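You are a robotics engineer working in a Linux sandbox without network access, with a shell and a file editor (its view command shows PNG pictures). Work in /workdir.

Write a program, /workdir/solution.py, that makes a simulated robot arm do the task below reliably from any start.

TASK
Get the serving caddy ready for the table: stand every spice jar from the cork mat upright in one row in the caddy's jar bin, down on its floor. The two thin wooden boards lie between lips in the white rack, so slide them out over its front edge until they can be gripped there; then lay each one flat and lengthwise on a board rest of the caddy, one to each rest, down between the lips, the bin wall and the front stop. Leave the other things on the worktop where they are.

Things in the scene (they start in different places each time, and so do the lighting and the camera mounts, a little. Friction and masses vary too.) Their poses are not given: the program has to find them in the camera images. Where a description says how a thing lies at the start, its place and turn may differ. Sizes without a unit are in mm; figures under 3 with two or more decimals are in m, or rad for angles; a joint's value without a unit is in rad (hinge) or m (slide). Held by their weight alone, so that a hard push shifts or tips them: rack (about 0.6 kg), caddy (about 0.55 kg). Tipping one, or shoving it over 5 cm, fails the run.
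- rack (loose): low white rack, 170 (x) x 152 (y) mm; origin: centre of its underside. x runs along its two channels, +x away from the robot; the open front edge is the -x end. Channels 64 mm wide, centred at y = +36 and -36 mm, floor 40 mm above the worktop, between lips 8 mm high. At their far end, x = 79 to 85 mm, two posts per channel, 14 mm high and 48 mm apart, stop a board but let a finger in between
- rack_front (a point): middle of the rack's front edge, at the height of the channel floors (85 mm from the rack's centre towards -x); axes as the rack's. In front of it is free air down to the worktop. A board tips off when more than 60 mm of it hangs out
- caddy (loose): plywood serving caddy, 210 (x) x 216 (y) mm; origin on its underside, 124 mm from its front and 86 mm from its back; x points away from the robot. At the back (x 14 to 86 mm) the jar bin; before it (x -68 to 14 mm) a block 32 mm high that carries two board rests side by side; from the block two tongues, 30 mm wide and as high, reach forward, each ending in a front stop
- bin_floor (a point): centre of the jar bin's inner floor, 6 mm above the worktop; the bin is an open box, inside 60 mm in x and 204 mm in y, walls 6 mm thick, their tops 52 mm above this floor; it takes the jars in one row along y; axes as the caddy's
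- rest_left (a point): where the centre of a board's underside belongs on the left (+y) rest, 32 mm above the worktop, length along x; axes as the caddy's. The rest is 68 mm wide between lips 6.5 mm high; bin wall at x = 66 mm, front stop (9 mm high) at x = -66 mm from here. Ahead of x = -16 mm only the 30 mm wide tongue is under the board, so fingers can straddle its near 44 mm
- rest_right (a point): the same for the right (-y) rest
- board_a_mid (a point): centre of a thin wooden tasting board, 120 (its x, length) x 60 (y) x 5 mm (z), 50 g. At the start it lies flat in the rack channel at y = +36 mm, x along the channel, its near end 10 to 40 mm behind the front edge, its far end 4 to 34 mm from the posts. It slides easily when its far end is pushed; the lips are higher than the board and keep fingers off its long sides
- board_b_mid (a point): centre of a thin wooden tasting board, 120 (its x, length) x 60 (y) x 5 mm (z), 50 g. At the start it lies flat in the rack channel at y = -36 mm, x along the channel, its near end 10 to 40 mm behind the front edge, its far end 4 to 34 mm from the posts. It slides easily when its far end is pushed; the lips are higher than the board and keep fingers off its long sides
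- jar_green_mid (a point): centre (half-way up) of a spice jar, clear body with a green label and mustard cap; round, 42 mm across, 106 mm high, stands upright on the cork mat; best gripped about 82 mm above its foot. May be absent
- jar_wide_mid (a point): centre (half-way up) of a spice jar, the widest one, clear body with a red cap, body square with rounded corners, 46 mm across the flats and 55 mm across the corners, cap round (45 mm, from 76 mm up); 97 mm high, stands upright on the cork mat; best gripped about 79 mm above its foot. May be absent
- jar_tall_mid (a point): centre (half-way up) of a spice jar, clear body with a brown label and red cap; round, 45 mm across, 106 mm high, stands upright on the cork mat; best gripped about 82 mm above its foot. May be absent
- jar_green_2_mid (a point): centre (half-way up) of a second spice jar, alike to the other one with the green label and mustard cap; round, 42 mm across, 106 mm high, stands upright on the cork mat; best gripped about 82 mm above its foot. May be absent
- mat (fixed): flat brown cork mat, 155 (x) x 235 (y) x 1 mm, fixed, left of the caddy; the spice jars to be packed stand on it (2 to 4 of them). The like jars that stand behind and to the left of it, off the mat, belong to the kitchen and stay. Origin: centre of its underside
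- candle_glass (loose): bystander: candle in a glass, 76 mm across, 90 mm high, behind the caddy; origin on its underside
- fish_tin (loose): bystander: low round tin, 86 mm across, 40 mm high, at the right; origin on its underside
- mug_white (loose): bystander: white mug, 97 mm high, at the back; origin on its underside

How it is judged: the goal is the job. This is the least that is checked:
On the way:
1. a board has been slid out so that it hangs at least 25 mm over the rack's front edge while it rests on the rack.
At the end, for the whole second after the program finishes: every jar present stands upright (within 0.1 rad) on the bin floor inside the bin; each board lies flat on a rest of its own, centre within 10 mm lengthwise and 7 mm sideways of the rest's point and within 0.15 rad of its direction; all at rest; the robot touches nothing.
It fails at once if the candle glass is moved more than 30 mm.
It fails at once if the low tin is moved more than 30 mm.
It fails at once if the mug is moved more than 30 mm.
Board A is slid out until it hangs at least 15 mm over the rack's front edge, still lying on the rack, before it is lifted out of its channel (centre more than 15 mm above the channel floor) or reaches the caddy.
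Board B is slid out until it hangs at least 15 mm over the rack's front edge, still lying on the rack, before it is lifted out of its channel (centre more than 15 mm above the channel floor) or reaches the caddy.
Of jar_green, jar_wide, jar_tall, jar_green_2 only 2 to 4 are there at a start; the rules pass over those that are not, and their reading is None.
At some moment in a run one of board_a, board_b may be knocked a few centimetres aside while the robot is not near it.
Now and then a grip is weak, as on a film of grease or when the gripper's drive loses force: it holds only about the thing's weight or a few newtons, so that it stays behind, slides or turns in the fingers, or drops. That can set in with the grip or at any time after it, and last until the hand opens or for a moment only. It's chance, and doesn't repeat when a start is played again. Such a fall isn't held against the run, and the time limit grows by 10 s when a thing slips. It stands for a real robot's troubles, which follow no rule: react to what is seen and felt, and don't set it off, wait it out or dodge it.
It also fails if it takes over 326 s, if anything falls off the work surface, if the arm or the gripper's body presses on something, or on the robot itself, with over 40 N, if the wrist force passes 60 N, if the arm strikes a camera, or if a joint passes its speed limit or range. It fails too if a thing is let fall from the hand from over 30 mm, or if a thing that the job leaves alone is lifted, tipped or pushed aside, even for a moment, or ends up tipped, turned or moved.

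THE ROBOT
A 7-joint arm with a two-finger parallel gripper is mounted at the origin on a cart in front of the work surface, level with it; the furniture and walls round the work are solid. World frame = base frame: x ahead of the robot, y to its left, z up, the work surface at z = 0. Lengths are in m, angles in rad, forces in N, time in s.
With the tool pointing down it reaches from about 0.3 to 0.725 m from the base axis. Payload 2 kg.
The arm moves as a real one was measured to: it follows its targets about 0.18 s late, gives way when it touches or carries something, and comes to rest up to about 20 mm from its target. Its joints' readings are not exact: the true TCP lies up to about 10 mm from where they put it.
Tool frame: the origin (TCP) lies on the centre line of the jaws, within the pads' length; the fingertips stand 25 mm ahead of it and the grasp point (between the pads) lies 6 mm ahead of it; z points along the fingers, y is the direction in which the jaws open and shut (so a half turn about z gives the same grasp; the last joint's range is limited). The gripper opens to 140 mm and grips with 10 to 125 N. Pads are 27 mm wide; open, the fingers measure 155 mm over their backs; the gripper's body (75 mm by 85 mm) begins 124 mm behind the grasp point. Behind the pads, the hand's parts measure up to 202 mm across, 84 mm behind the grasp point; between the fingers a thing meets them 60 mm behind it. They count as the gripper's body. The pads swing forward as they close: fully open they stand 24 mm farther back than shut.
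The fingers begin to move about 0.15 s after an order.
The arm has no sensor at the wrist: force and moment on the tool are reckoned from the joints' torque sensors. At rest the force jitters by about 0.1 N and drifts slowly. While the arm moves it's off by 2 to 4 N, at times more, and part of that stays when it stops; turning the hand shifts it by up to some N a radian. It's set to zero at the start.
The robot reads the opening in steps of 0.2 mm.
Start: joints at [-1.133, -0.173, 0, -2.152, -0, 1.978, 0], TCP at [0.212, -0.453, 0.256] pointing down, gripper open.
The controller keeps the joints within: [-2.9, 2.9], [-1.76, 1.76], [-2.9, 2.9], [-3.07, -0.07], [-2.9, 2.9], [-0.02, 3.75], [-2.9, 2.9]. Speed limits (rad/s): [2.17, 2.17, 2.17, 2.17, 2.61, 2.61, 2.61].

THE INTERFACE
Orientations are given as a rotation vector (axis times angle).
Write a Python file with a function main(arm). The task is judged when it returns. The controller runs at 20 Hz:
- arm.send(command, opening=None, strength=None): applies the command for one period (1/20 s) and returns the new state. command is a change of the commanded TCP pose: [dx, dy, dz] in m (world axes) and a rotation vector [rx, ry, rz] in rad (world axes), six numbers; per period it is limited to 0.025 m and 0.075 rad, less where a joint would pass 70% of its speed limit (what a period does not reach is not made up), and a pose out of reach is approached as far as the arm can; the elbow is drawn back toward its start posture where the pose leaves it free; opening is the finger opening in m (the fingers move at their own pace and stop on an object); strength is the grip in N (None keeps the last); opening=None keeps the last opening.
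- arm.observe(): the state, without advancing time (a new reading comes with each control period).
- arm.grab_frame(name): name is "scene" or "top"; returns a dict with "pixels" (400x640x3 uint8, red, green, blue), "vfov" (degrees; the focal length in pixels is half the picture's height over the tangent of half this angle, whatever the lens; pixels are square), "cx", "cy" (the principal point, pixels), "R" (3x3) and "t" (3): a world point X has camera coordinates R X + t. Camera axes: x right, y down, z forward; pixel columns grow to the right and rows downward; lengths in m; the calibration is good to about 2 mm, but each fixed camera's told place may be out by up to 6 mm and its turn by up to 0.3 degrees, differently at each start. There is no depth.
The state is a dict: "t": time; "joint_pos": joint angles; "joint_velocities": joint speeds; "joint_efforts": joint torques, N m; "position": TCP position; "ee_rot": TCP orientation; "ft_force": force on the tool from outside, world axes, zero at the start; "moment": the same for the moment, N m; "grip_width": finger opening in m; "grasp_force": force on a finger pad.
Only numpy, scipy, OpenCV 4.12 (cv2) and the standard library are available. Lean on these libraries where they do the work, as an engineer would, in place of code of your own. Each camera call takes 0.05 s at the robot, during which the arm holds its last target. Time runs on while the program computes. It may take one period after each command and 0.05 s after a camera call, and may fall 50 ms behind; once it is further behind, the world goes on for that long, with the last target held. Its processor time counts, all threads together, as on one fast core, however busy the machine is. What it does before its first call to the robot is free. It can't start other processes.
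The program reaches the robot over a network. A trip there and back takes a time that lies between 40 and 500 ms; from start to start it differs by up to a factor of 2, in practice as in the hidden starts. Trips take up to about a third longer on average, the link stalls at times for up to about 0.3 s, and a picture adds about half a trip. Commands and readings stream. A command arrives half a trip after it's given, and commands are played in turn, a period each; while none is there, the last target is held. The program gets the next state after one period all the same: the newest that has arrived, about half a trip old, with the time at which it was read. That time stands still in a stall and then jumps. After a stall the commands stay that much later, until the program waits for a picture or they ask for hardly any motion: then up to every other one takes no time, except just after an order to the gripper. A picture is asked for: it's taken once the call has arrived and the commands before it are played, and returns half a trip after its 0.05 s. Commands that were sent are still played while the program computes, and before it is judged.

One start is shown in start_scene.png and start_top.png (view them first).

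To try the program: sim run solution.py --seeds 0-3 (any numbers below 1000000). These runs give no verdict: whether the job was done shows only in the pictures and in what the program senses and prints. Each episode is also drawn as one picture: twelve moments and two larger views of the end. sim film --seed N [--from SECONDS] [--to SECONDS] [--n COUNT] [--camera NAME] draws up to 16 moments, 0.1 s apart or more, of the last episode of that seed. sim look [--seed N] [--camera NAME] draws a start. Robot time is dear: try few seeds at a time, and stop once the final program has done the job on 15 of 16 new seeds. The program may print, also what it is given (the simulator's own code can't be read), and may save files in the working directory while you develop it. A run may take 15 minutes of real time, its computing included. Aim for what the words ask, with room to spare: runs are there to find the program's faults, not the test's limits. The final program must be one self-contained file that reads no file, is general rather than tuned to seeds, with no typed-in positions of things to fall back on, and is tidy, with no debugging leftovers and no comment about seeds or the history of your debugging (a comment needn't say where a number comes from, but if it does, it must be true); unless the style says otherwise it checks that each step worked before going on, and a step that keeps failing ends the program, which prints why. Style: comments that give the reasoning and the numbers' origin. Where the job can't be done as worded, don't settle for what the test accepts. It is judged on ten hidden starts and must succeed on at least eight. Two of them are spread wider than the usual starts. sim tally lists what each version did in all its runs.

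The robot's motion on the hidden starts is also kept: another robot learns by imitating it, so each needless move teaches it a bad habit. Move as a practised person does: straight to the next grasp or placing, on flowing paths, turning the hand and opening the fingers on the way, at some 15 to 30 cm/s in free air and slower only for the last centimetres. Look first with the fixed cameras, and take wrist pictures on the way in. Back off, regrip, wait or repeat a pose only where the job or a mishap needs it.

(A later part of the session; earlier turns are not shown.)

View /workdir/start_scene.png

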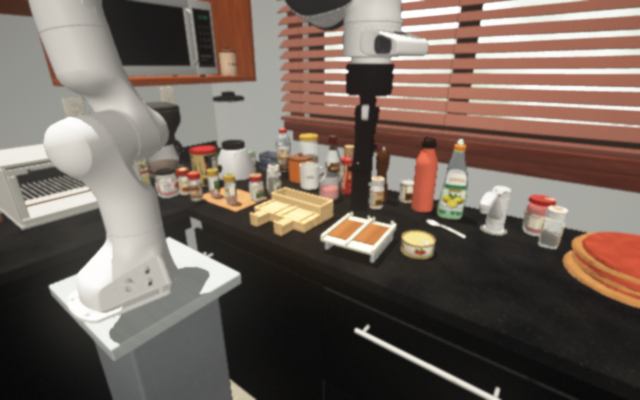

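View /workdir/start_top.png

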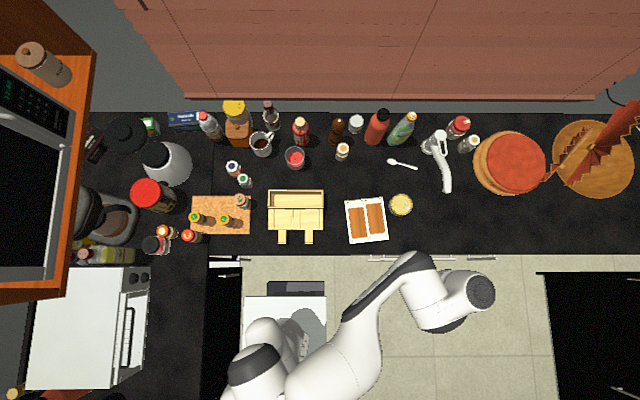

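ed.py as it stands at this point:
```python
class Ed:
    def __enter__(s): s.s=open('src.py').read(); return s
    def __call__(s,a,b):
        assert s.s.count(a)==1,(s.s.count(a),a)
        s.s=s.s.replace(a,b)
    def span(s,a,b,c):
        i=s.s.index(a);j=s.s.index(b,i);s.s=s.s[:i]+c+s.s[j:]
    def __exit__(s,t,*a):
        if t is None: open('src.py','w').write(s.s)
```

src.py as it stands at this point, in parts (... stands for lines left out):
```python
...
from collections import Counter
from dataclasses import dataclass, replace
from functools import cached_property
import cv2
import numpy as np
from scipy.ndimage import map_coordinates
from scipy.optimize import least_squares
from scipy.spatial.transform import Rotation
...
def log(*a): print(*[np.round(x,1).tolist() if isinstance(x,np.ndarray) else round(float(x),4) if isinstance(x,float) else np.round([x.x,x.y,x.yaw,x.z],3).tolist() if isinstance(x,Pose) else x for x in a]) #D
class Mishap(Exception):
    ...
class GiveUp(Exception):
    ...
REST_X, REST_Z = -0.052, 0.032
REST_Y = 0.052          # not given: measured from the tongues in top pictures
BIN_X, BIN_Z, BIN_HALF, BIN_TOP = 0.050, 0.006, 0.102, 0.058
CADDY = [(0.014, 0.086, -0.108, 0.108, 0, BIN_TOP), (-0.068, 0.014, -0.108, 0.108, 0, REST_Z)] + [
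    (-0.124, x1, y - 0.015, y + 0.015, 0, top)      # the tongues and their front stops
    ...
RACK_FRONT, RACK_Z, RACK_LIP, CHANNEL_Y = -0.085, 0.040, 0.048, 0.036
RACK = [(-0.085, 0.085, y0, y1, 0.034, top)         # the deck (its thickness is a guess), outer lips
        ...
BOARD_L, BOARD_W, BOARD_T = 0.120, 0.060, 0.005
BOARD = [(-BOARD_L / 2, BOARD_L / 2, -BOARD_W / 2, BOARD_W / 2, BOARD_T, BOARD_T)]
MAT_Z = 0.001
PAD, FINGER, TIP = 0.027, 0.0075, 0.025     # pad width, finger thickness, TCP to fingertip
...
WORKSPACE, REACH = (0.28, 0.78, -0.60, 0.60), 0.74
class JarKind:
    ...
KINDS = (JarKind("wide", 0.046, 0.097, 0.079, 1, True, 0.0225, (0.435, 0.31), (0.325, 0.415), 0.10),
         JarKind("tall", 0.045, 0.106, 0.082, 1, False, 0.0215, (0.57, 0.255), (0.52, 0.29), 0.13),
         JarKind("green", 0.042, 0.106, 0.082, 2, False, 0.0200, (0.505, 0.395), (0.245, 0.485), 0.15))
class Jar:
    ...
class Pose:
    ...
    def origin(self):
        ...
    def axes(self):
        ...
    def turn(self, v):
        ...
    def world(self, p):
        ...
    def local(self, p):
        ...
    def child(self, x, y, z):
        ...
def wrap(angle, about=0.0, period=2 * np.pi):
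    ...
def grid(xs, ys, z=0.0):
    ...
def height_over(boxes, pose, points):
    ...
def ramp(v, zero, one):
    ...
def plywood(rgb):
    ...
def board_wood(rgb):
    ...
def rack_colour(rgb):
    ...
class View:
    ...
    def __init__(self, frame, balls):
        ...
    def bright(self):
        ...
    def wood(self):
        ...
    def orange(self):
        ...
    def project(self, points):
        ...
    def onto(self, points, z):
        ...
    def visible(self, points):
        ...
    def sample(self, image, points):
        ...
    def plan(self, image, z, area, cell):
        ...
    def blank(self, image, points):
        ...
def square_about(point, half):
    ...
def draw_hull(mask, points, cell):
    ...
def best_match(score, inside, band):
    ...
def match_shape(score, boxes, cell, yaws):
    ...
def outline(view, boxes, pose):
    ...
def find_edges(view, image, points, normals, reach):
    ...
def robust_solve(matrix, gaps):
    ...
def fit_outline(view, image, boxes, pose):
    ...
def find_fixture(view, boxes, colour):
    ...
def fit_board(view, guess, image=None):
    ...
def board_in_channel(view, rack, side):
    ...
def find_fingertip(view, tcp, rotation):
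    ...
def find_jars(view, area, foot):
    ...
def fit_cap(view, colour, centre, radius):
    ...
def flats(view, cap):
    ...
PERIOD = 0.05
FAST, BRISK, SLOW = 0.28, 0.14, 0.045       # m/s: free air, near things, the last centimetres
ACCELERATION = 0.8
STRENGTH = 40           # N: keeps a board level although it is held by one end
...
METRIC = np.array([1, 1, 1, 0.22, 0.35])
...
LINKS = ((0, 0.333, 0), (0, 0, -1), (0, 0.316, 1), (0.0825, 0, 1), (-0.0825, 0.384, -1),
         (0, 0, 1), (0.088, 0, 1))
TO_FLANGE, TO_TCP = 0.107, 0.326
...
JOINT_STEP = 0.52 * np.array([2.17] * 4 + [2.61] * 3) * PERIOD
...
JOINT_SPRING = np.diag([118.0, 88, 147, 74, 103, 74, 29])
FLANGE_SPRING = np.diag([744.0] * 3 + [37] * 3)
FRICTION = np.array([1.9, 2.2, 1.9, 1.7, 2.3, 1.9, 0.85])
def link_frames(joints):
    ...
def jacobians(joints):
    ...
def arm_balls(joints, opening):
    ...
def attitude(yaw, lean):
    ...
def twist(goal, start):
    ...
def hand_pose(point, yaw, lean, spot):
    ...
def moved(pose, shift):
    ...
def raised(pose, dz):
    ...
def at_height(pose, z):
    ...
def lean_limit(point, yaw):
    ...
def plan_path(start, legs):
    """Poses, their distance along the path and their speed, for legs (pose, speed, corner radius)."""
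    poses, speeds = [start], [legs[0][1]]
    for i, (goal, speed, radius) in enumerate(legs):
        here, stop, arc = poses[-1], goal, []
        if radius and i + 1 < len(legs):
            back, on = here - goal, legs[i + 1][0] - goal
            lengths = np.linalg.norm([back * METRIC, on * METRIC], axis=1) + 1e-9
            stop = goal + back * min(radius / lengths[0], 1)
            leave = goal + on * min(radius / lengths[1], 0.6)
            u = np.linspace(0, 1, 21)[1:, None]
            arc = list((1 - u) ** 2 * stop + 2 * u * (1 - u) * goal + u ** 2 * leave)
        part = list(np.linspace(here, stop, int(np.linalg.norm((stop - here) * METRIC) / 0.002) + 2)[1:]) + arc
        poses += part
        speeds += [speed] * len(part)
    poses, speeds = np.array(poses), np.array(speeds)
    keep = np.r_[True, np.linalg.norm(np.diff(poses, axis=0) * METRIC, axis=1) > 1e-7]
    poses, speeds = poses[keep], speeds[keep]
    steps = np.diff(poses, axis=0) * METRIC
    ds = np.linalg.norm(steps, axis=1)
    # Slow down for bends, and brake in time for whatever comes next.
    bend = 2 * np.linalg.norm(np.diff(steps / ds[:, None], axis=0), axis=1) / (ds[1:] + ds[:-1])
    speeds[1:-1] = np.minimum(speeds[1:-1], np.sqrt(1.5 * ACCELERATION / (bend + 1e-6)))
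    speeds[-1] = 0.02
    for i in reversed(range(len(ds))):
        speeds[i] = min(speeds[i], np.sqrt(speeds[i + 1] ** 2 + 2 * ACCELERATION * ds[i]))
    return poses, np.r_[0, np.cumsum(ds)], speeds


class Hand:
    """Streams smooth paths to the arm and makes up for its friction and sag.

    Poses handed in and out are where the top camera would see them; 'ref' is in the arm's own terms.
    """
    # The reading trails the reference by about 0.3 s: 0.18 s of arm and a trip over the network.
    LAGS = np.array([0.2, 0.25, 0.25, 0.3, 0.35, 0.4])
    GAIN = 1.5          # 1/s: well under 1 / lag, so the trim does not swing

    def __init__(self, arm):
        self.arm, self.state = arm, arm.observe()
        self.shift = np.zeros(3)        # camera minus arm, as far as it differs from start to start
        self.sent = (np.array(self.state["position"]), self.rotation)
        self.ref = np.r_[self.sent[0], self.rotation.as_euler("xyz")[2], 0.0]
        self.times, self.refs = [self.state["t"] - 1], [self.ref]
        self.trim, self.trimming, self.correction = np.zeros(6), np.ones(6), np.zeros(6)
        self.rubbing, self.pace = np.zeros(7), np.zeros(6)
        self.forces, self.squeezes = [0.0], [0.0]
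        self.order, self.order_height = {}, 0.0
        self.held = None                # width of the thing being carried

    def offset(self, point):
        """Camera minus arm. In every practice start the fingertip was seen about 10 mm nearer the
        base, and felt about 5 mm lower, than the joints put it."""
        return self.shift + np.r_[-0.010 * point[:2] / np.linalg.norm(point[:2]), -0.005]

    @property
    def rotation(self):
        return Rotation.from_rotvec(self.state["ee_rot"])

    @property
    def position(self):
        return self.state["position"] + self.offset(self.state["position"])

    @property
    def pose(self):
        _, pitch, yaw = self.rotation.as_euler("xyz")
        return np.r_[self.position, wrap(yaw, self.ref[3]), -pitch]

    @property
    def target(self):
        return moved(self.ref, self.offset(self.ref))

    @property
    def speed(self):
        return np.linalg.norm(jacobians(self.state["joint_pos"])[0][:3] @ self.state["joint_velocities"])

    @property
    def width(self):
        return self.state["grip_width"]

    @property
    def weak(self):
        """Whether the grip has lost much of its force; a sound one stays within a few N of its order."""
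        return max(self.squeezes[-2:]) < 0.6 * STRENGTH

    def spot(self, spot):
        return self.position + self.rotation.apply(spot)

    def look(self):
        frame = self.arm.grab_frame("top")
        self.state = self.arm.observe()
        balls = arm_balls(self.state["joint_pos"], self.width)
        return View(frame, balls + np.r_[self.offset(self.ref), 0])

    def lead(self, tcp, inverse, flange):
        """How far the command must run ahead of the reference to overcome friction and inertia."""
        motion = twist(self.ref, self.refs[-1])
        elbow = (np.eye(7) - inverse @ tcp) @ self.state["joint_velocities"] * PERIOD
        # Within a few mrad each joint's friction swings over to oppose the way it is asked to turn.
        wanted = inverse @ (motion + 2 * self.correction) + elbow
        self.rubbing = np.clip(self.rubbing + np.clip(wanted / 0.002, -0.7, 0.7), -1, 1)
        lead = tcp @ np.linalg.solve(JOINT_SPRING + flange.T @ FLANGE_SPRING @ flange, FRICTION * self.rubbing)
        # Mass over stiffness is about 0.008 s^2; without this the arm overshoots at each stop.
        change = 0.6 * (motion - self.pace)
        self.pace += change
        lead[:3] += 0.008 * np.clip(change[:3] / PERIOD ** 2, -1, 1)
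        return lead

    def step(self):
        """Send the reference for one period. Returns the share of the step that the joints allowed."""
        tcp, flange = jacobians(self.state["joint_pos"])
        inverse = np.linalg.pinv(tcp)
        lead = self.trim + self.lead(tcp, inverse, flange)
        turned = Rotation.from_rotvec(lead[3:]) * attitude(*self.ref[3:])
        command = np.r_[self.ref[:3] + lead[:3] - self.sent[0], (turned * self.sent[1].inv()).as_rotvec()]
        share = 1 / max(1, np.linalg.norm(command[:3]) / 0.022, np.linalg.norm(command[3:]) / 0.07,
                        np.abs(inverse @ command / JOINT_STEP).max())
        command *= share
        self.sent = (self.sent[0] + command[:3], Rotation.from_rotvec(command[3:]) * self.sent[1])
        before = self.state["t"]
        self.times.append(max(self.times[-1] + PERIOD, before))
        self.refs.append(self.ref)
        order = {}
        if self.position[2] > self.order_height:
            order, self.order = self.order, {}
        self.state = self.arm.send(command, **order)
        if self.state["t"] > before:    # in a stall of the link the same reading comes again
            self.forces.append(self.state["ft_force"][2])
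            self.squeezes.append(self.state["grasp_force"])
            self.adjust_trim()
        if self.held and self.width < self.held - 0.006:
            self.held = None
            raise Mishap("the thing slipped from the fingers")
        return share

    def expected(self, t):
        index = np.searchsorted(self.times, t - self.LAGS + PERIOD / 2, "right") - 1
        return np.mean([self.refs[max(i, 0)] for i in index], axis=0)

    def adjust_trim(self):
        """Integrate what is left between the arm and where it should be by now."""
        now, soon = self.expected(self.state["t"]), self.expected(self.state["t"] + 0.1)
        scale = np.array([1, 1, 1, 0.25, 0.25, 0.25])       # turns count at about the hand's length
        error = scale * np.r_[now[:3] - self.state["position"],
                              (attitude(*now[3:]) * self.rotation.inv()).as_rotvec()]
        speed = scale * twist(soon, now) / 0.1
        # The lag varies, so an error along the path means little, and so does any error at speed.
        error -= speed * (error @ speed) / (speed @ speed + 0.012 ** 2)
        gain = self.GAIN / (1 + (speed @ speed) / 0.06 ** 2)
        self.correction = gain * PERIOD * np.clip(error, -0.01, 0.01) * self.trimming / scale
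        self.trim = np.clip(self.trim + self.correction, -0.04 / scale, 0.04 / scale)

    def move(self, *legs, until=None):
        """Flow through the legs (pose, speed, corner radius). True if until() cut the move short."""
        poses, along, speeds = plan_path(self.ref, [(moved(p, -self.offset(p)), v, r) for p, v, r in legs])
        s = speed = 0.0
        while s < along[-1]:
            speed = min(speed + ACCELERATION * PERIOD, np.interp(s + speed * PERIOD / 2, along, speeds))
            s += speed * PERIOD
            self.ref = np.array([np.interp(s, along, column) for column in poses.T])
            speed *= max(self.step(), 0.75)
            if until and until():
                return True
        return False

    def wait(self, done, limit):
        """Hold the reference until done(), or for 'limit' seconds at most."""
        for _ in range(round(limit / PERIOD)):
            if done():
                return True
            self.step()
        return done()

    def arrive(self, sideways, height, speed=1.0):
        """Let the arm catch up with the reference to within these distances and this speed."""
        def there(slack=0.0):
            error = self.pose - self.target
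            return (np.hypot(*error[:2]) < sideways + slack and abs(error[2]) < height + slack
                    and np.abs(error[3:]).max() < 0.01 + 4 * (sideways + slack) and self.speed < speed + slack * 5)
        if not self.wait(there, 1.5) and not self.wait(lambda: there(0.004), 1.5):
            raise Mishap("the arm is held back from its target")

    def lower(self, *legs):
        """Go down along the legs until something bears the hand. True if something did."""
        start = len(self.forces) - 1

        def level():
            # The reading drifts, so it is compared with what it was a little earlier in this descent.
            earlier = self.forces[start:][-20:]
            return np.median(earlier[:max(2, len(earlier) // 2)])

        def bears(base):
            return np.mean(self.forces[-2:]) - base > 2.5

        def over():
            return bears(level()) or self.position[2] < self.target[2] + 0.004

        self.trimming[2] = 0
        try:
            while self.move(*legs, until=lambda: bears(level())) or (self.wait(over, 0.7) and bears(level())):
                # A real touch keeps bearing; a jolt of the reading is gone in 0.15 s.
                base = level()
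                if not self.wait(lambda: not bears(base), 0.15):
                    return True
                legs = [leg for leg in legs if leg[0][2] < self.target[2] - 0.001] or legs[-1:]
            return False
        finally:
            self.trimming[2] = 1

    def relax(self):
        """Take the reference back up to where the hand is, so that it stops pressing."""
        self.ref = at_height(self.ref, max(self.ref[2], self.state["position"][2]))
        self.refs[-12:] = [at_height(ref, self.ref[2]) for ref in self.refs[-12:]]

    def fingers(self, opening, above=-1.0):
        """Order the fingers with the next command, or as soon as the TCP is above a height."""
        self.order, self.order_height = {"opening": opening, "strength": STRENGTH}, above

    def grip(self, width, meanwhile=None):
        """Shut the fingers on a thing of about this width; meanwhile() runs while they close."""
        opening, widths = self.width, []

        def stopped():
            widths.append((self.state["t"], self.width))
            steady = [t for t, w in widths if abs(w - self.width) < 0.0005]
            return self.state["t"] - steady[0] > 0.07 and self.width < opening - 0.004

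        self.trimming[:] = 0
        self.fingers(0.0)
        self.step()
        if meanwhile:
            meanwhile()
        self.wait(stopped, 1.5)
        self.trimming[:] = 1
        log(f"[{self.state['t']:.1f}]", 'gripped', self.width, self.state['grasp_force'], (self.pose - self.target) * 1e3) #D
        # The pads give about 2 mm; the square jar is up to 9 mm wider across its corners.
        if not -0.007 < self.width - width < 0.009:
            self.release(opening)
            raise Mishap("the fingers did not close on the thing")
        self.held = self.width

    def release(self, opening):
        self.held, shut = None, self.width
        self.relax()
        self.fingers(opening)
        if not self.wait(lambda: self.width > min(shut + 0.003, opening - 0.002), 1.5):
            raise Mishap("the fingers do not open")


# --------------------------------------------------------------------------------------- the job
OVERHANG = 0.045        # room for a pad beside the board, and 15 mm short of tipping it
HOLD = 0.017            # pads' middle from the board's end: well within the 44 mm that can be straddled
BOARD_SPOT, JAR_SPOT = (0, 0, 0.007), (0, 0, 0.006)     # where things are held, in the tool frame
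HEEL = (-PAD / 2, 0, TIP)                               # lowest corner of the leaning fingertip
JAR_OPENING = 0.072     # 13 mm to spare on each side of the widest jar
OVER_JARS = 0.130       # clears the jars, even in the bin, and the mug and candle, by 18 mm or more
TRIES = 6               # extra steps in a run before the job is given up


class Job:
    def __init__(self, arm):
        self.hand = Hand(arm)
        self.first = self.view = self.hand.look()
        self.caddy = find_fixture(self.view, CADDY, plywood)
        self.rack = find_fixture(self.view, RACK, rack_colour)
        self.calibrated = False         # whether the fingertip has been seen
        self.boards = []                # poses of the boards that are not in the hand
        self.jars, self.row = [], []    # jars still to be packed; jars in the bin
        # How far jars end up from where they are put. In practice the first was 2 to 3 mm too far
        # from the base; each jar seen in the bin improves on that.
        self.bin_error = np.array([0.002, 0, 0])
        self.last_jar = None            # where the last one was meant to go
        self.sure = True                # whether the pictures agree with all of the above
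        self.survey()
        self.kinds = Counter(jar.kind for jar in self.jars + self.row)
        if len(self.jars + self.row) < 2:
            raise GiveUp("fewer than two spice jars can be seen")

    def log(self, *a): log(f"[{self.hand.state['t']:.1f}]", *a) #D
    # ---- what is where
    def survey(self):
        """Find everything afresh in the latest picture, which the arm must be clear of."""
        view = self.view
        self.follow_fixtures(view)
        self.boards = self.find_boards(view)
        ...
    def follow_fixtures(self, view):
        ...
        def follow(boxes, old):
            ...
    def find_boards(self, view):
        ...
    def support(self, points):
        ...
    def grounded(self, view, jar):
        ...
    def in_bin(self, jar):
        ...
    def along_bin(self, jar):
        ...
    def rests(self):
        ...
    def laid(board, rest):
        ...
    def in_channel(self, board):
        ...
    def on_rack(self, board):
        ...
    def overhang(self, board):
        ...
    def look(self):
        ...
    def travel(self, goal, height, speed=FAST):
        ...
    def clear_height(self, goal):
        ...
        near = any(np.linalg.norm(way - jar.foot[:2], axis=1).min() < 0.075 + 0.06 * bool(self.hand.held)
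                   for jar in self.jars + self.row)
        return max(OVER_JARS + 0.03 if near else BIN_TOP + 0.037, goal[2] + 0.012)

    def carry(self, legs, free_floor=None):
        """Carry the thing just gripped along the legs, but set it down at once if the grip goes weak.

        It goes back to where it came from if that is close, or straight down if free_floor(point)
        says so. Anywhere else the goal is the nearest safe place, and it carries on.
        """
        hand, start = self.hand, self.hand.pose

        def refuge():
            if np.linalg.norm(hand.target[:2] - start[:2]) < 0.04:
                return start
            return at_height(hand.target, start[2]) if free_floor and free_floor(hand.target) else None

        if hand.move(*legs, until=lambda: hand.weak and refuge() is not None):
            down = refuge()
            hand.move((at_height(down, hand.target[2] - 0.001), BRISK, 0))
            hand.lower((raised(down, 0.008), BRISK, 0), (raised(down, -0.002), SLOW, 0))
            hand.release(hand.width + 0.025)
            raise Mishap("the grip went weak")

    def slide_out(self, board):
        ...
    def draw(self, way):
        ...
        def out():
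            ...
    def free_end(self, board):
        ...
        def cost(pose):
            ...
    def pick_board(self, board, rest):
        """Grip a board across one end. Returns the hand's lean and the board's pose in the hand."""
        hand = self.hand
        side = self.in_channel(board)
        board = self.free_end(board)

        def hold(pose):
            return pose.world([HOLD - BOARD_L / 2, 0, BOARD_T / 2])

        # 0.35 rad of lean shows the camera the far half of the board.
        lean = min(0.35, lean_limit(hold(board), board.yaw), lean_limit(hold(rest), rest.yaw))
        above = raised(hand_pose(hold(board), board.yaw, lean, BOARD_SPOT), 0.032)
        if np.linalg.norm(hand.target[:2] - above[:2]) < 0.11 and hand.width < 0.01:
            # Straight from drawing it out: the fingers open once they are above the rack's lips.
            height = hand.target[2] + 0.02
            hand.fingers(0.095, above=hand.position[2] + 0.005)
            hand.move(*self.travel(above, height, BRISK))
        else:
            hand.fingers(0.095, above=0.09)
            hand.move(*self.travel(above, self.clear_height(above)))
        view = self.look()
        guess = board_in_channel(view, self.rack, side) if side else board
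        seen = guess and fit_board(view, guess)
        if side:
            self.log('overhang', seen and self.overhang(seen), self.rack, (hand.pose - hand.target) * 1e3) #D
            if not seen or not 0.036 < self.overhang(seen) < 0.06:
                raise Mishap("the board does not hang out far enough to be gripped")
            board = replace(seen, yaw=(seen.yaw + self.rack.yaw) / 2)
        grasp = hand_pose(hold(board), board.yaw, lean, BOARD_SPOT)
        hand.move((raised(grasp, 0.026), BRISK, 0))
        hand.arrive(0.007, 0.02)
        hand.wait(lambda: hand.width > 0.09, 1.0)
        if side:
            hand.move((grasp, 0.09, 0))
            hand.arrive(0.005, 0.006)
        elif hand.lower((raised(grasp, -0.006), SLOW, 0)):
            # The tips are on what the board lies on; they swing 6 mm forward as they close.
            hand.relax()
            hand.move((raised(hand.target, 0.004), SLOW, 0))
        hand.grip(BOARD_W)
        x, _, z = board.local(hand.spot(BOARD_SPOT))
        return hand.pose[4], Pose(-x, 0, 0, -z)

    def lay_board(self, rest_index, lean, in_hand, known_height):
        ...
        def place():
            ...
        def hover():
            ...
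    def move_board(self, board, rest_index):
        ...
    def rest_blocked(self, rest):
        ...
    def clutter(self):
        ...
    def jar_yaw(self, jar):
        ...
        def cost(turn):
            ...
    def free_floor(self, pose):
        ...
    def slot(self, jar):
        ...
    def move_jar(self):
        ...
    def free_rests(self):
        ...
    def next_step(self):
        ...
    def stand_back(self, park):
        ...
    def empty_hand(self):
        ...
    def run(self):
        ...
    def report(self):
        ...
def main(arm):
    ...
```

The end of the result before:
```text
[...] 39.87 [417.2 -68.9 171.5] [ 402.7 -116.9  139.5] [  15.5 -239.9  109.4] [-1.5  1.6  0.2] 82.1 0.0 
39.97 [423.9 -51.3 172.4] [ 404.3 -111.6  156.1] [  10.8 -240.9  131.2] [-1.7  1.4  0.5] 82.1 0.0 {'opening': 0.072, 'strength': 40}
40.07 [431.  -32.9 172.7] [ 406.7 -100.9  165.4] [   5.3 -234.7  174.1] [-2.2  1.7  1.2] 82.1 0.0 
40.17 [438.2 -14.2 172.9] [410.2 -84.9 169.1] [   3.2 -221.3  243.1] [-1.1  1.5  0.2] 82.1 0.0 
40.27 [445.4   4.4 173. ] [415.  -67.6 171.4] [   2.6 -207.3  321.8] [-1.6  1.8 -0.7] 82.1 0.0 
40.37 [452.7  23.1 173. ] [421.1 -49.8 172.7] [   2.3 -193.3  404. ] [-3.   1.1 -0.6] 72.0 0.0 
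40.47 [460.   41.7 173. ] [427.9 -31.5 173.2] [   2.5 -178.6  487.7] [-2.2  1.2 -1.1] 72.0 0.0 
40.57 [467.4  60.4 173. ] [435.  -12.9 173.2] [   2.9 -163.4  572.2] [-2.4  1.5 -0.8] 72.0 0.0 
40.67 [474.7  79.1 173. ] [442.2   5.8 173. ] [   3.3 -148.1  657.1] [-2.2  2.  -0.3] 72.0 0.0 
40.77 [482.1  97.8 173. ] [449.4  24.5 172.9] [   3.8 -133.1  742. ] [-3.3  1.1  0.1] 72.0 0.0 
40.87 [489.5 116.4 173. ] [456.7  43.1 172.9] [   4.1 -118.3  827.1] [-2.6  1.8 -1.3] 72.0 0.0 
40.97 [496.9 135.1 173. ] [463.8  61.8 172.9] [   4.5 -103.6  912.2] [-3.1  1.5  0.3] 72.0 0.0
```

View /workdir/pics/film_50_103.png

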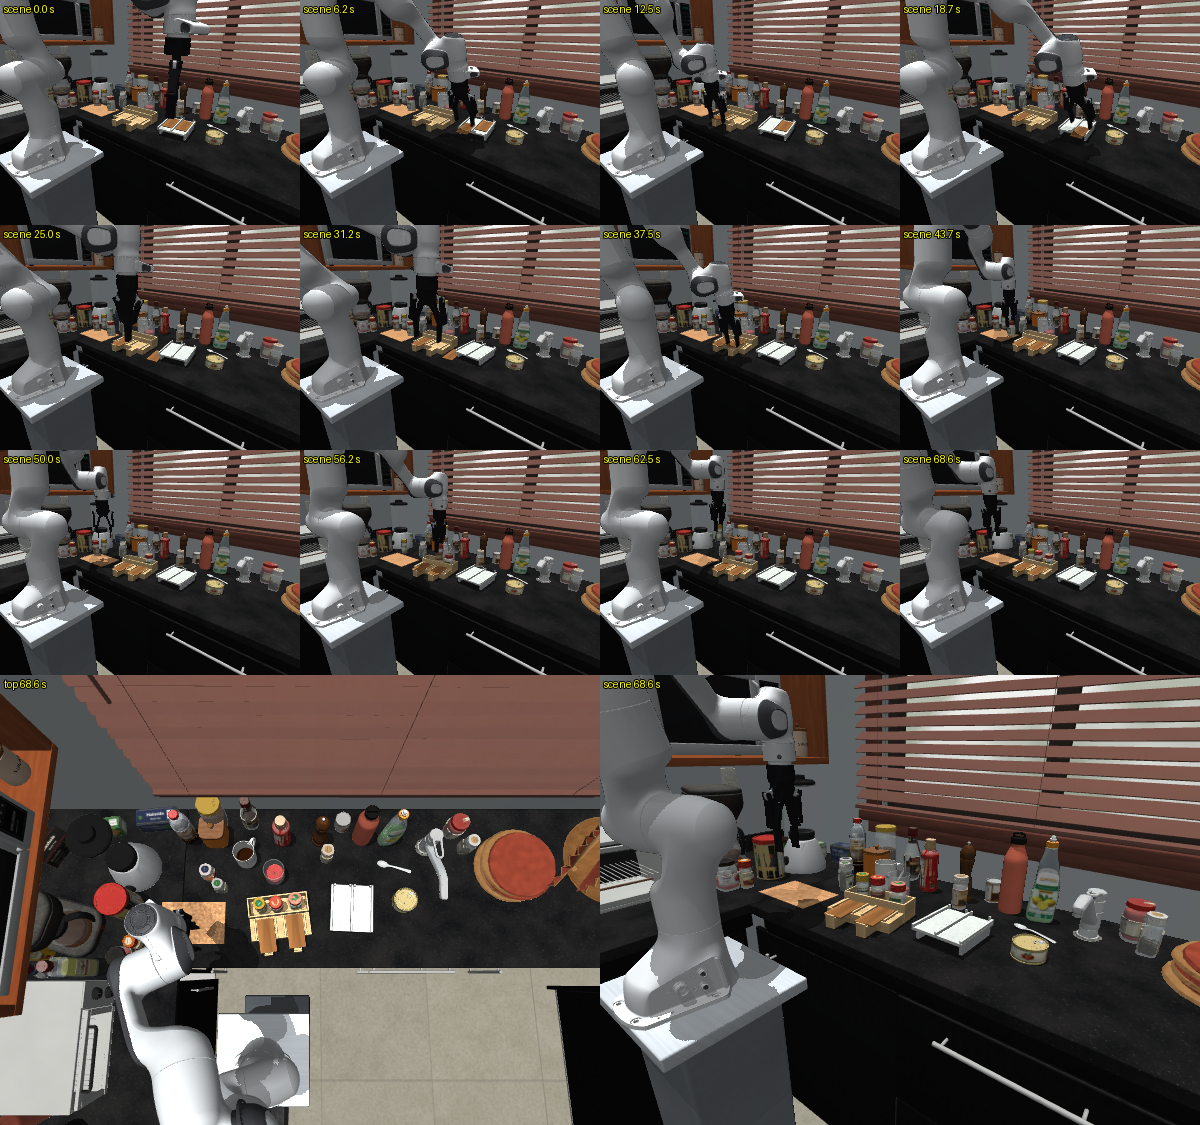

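```bash
cd /workdir; cat > e_3.py <<'EOF'
from ed import Ed
with Ed() as r:
    r('''        above = raised(hand_pose(hold(board), board.yaw, lean, BOARD_SPOT), 0.032)
''','''        # Round a stray board the fingers may meet the rack or the caddy, so they start from above both.
        margin = 0.0 if side else RACK_LIP - board.z
        above = raised(hand_pose(hold(board), board.yaw, lean, BOARD_SPOT), 0.032 + margin)
''')
    r('''        hand.move((raised(grasp, 0.026), BRISK, 0))
''','''        hand.move((raised(grasp, 0.026 + margin), BRISK, 0))
''')
    r('''        elif hand.lower((raised(grasp, -0.006), SLOW, 0)):
''','''        elif hand.lower((raised(grasp, 0.012), 0.07, 0), (raised(grasp, -0.006), SLOW, 0)):
''')
    r('''    def log(self, *a): log(f"[{self.hand.state['t']:.1f}]", *a) #D
    # ---- what''','''    def log(self, *a): log(f"[{self.hand.state['t']:.1f}]", *a) #D
    # ---- what''')
EOF
python e_3.py; echo '{}' > fault.json; grep -v '#D' src.py > solution.py; python -m pyflakes solution.py; awk 'length>120' solution.py; grep -n 'log\b\|seed' solution.py; grep -n 'free_floor(point)' solution.py; python -c "import ast;ast.parse(open('solution.py').read())"; sed -n 14,24p solution.py; grep -n -B4 -A2 'what is where' solution.py; wc solution.py
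```

```text
922:        It goes back to where it came from if that is close, or straight down if free_floor(point)
from scipy.ndimage import map_coordinates
from scipy.optimize import least_squares
from scipy.spatial.transform import Rotation

cv2.setNumThreads(1)


class Mishap(Exception):
    """A step did not work; the job looks again and goes on from what it sees."""


774-        self.kinds = Counter(jar.kind for jar in self.jars + self.row)
775-        if len(self.jars + self.row) < 2:
776-            raise GiveUp("fewer than two spice jars can be seen")
777-
778:    # ---- what is where
779-    def survey(self):
780-        """Find everything afresh in the latest picture, which the arm must be clear of."""
 1275  8262 63686 solution.py
```

```bash
cd /workdir; cat > e_4.py <<'EOF'
from ed import Ed
with Ed() as r:
    r('''        """Camera minus arm. In every practice start the fingertip was seen about 10 mm nearer the
        base, and felt about 5 mm lower, than the joints put it."""''','''        """Camera minus arm. The fixed part is a measured average: the fingertip is seen roughly 10 mm
        nearer the base, and felt 5 mm lower, than the joints put it."""''')
    r('''        # In practice the drag also bent the arm about 4 mm to the right, and the rack went along.
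''','''        # The drag also bends the arm 3 to 4 mm to the right (measured), which would pull the rack along.
''')
    r('''        # How far jars end up from where they are put. In practice the first was 2 to 3 mm too far
        # from the base; each jar seen in the bin improves on that.
''','''        self.kinds = Counter()          # how many jars of each kind the job has
        # How far jars end up from where they are put. The first value is a measured average; each
        # jar seen in the bin improves on it.
''')
    r('''        self.kinds = Counter(jar.kind for jar in self.jars + self.row)
''','''        self.kinds.update(jar.kind for jar in self.jars + self.row)
''')
    r('''            # Pressing it down tips the leaning hand forward: in practice by about 3 mm at the board.''',
      '''            # Pressing it down tips the leaning hand forward, by a measured 3 mm at the board.''')
    r('free_floor(point)','free_floor(pose)')
    r('''    def carry(self, legs, free_floor=None):''','''    def carry(self, legs, free_floor=None):''')
    r('''    def travel(self, goal, height, speed=FAST):''','''    def travel(self, goal, height, speed=FAST):''')
    r('''    # ---- boards
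    def travel''','''    # ---- getting about
    def travel''')
    r('''    def slide_out(self, board):''','''    # ---- boards
    def slide_out(self, board):''')
EOF
python e_4.py; grep -v '#D' src.py > solution.py; sim run solution.py --seeds 200-205
```

```text
seed 200: ran (66.88 s, 0.24 s of it while the program computed)
  peaks (forces smoothed over 0.04 s; joint_speed as a share of its limit): {'wrist_N': 11.26, 'joint_speed': 0.44}
  printed:
    22.7 s: the grip went weak
    Done. Boards from their rests' points (mm): [[0.0, -1.9], [-2.3, 1.7]] Jars from the bin's middle (mm): [[2.0, -76.0], [-1.0, -27.0], [1.0, 21.0], [-4.0, 72.0]]
seed 201: ran (58.73 s, 0.26 s of it while the program computed)
  peaks (forces smoothed over 0.04 s; joint_speed as a share of its limit): {'wrist_N': 8.68, 'joint_speed': 0.62}
  printed:
    Done. Boards from their rests' points (mm): [[-6.6, 0.6], [2.6, 0.2]] Jars from the bin's middle (mm): [[2.0, -76.0], [3.0, -29.0], [-2.0, 20.0], [2.0, 71.0]]
seed 202: ran (66.11 s, 0.26 s of it while the program computed)
  peaks (forces smoothed over 0.04 s; joint_speed as a share of its limit): {'wrist_N': 37.81, 'joint_speed': 0.49}
  printed:
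    38.5 s: the arm is held back from its target
    48.9 s: the arm is held back from its target
    Done. Boards from their rests' points (mm): [[-1.5, 3.9], [-1.0, 1.5]] Jars from the bin's middle (mm): [[2.0, -42.0], [4.0, 47.0]]
seed 203: ran (47.34 s, 0.33 s of it while the program computed)
  peaks (forces smoothed over 0.04 s; joint_speed as a share of its limit): {'wrist_N': 11.53, 'joint_speed': 0.41}
  printed:
    8.3 s: the grip went weak
    Done. Boards from their rests' points (mm): [[-2.2, -0.7], [1.8, -0.3]] Jars from the bin's middle (mm): [[-1.0, -41.0], [2.0, 42.0]]
seed 204: ran (59.52 s, 0.24 s of it while the program computed)
  peaks (forces smoothed over 0.04 s; joint_speed as a share of its limit): {'wrist_N': 13.71, 'joint_speed': 0.56}
  printed:
    9.1 s: the grip went weak
    Done. Boards from their rests' points (mm): [[4.5, -4.4], [-2.7, 2.7]] Jars from the bin's middle (mm): [[-1.0, -64.0], [0.0, -1.0], [-1.0, 63.0]]
seed 205: ran (60.17 s, 0.16 s of it while the program computed)
  peaks (forces smoothed over 0.04 s; joint_speed as a share of its limit): {'wrist_N': 9.38, 'joint_speed': 0.58}
  printed:
    Done. Boards from their rests' points (mm): [[5.4, -4.5], [3.6, 0.4]] Jars from the bin's middle (mm): [[2.0, -69.0], [-3.0, -27.0], [2.0, 21.0], [0.0, 80.0]]
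seed 200 drawn, picture: /workdir/pics/film_56_200.png
seed 201 drawn, picture: /workdir/pics/film_56_201.png
seed 202 drawn, picture: /workdir/pics/film_56_202.png
seed 203 drawn, picture: /workdir/pics/film_56_203.png
seed 204 drawn, picture: /workdir/pics/film_56_204.png
seed 205 drawn, picture: /workdir/pics/film_56_205.png
6 run
```

```bash
cd /workdir; sim tally | tail -3; sim film --seed 202 --from 33 --to 39 --n 12 --camera scene
```

View /workdir/pics/film_56_202.png

```text
version 12, dev.py: 4 runs, on seeds 100-103; peak wrist force 10 N, highest fall 0 mm, largest shift of a thing to be left alone 0 mm
version 13, dev.py: 2 runs, on seeds 100,103; peak wrist force 20 N, highest fall 30 mm, largest shift of a thing to be left alone 0 mm
version 14, solution.py as it stands: 6 runs, on seeds 200-205; peak wrist force 38 N, highest fall 2 mm, largest shift of a thing to be left alone 0 mm
picture: /workdir/pics/part_4_202.png
```

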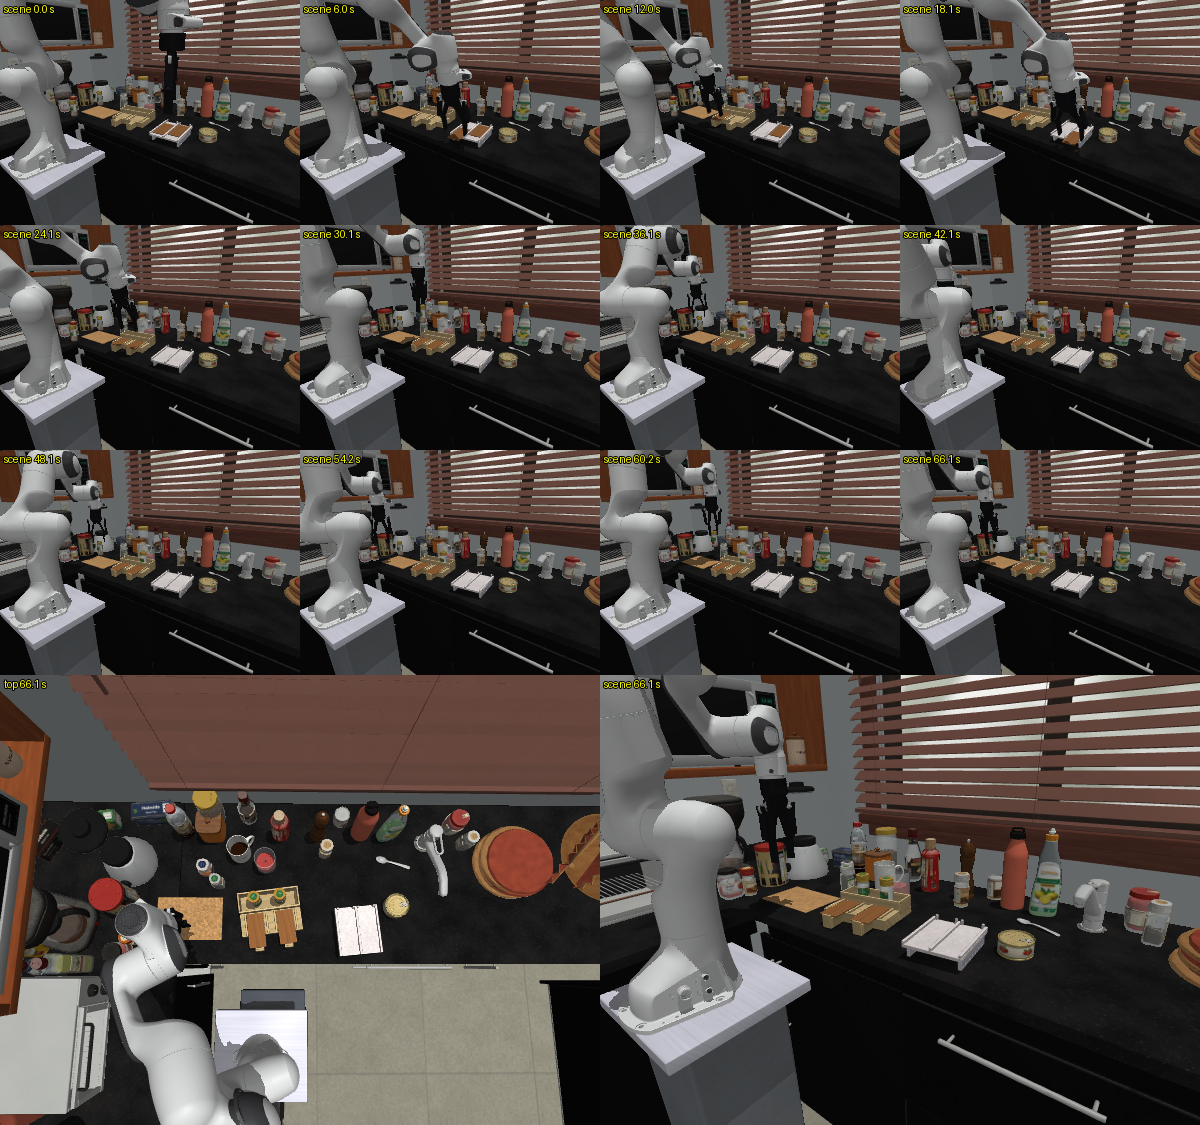

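View /workdir/pics/part_4_202.png

```bash
cd /workdir; sim film --seed 202 --from 34 --to 38.4 --n 4 --camera top; sim look --seed 202 --camera top
```

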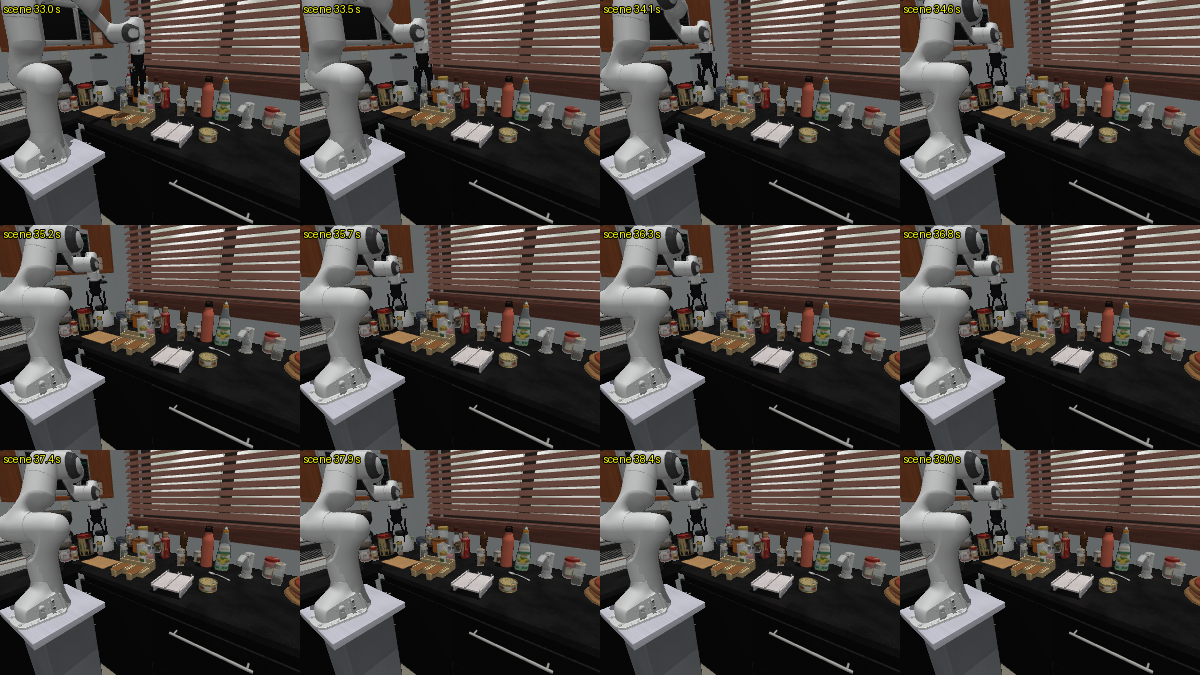

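```text
picture: /workdir/pics/part_5_202.png
picture: /workdir/pics/look_3.png
```

View /workdir/pics/look_3.png

View /workdir/pics/part_5_202.png

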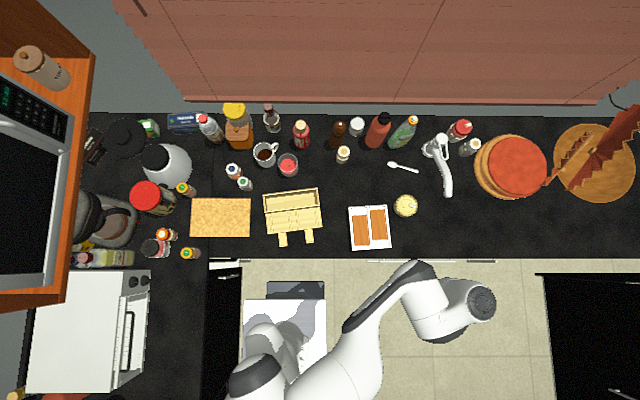

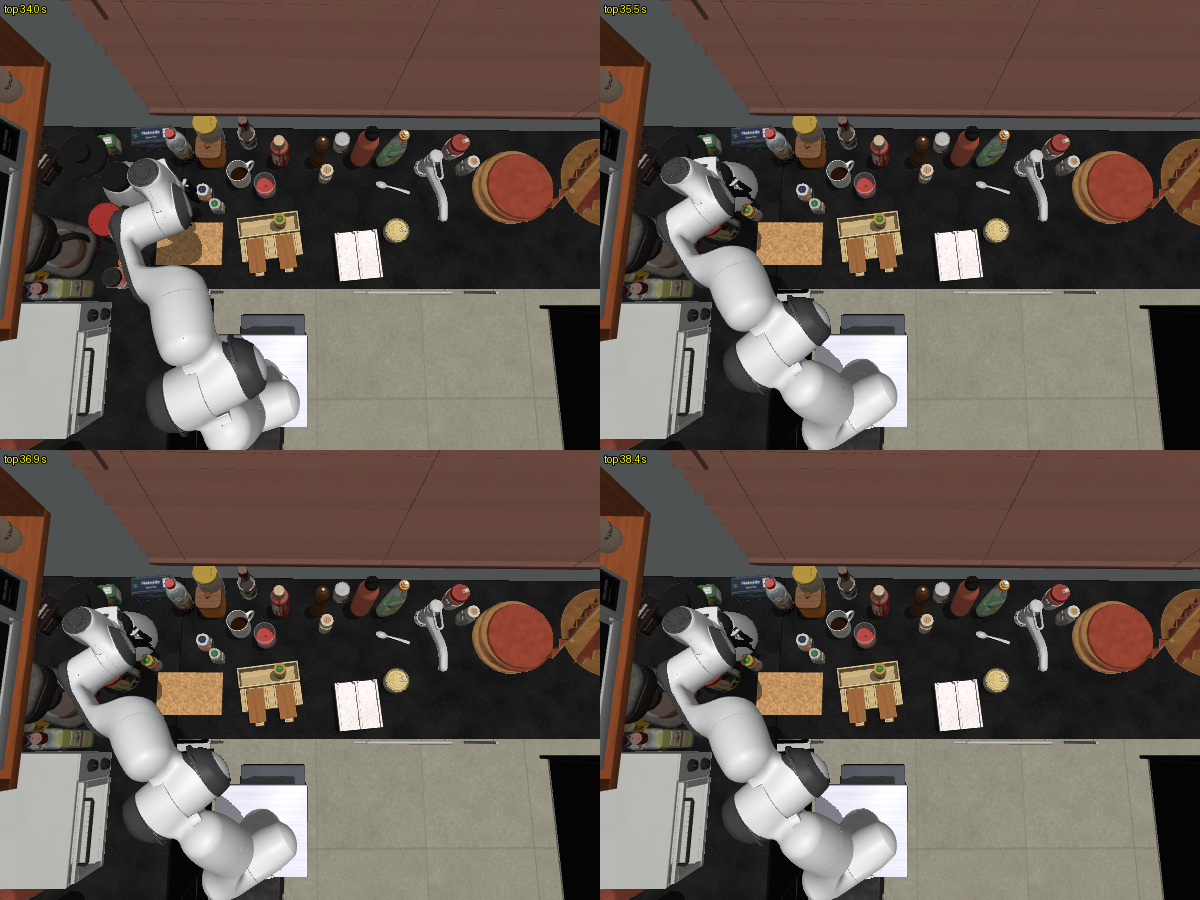

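```bash
cd /workdir; cat src.py rec.py > dev.py; sim run dev.py --seeds 202 2>&1 | grep -v 'tip contrast' | tail -32; cat util.py show.py tr.py
```

```text
  peaks (forces smoothed over 0.04 s; joint_speed as a share of its limit): {'wrist_N': 36.14, 'joint_speed': 0.5}
  printed:
    [0.1] survey [0.488, -0.029, 0.137, 0.0] [0.432, -0.331, 0.079, 0.0] [0.42, -0.296, 0.077, 0.04] [0.443, -0.367, 0.076, 0.04] [('green', [0.329, 0.352, 0.001]), ('green', [0.573, 0.385, 0.001])] 0
    [3.1] touch [7.0, -1.0, 0.5] [3.5, -2.1, 8.5, 0.2, 14.2] [-4.8, 2.1, 4.5]
    [4.3] drawn 0.06 0.053 [21.2, -4.2, 9.5, 3.8, 21.4] [0.2, 1.2, 5.1]
    [6.0] overhang 0.0431 [0.433, -0.337, 0.08, 0.0] [3.3, -0.7, 2.7, -14.5, 2.2]
    [7.3] gripped 0.0584 39.3706 [-3.5, -2.3, -2.1, -0.6, -7.6]
    [9.9] hover [-0.7, 0.3, -0.9, -1.6, -5.6] miss [0.4, 4.5, 0.0] 0.0855
    [10.4] gate [-0.8, 0.9, 1.7, 13.7, 0.1]
    [10.9] down None [0.2, -1.3, 2.8, -4.9, 1.2]
    [14.6] touch [7.0, -1.0, -0.0] [3.1, -1.3, 8.0, -0.9, 10.3] [-3.4, 1.6, 3.7]
    [15.8] drawn 0.077 0.0694 [19.4, -2.6, 9.4, -0.1, 16.6] [-0.7, 1.5, 3.3]
    [17.6] overhang 0.0462 [0.432, -0.34, 0.092, 0.0] [2.2, -0.1, 4.0, -17.4, 3.6]
    [18.9] gripped 0.0582 40.5104 [-0.3, 0.1, -0.6, 0.6, -3.5]
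    [21.7] hover [0.8, -0.4, -0.3, 0.2, -1.5] miss [0.1, 2.3, 0.0] 0.0346
    [22.1] gate [-0.5, -0.0, 2.9, 15.2, 2.0]
    [22.7] down None [0.3, 1.1, 2.7, -0.2, 2.2]
    [27.2] green at grasp [0.6, -0.1, 6.9, 0.2, -3.0] yaw 0.0
    [27.7] gripped 0.0397 39.8989 [0.6, 1.6, 0.4, 0.8, -0.3]
    [30.6] gate [-1.0, 1.6, 17.8, -0.3, 2.6] 0.0397
    [31.7] down True [0.6, 0.8, 1.8, 1.3, 1.7] y -0.041 0
    38.4 s: the arm is held back from its target
    [42.1] survey [0.488, -0.029, 0.137, 0.0] [0.431, -0.341, 0.101, 0.0] [0.427, 0.019, 0.121, 0.032] [0.442, -0.086, 0.157, 0.032] [('green', [0.568, 0.392, 0.001])] 1
    [46.9] green at grasp [3.3, -1.5, 11.1, -3.4, 5.9] yaw -1.0472
    [47.5] gripped 0.0392 40.511 [-2.9, 4.6, 12.4, -17.2, 9.0]
    [51.0] gate [-3.3, 1.5, -25.0, 7.1, -1.4] 0.0392
    [52.0] down True [1.2, 1.3, -0.0, 1.4, 1.2] y 0.0404 0
    [54.1] survey [0.488, -0.029, 0.137, 0.0] [0.431, -0.341, 0.101, 0.0] [0.427, 0.019, 0.122, 0.032] [0.443, -0.086, 0.156, 0.032] [] 2
    Done. Boards from their rests' points (mm): [[-1.5, 3.8], [-0.6, 1.7]] Jars from the bin's middle (mm): [[1.0, -42.0], [3.0, 45.0]]
    KEY 62121
seed 202 drawn, picture: /workdir/pics/film_57_202.png
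1 run
import pickle,numpy as np,cv2
keys=[10594,70545,59586,54097,40773,47850,36675,76716,78335,10357,75831,88241,8570,39175,91510,6023]
def load(i): return pickle.load(open(f'data/s_{keys[i]}.pkl','rb'))
def proj(f,P):
    P=np.asarray(P,float);c=P@np.array(f['R']).T+f['t'];F=200/np.tan(np.radians(f['vfov'])/2)
    return c[...,:2]/c[...,2:]*F+[f['cx'],f['cy']]
def save(n,im): cv2.imwrite(n,im[...,::-1])
import sys; from util import *
log,pics=pickle.load(open(f'data/r_{sys.argv[1]}.pkl','rb'))
idx=[int(a) for a in sys.argv[2:]] or range(len(pics))
ims=[]
for i in idx:
  n,f,s=pics[i]; im=cv2.resize(f['pixels'][140:275,170:430] if n=='top' else f['pixels'][140:275,170:430],None,fx=2.5,fy=2.5,interpolation=cv2.INTER_CUBIC)
  cv2.putText(im,'%d t=%.1f'%(i,s['t']),(5,20),0,.7,(0,255,255),2);ims.append(im)
ims+=[0*ims[0]]*(-len(ims)%3)
save('pics/a.png',np.vstack([np.hstack(ims[i:i+3]) for i in range(0,len(ims),3)]))
import sys; from util import *
from scipy.spatial.transform import Rotation as Ro
log,pics=pickle.load(open(f'data/r_{sys.argv[1]}.pkl','rb'))
np.set_printoptions(precision=1,suppress=True,linewidth=200)
P=np.array(log[0][2]['position']);a,b=map(float,sys.argv[2:4]);st=int(sys.argv[4]) if len(sys.argv)>4 else 2
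for i,(c,k,s) in enumerate(log):
  P=P+c[:3]
  if a<=s['t']<=b and (i%st==0 or k): print('%.2f'%s['t'],P*1e3,s['position']*1e3,(Ro.from_rotvec(s['ee_rot']).as_euler('xyz')-[np.pi,0,0]+1)%np.pi*1e3-1e3,s['ft_force'],'%.1f %.1f'%(s['grip_width']*1e3,s['grasp_force']),k or '')
```

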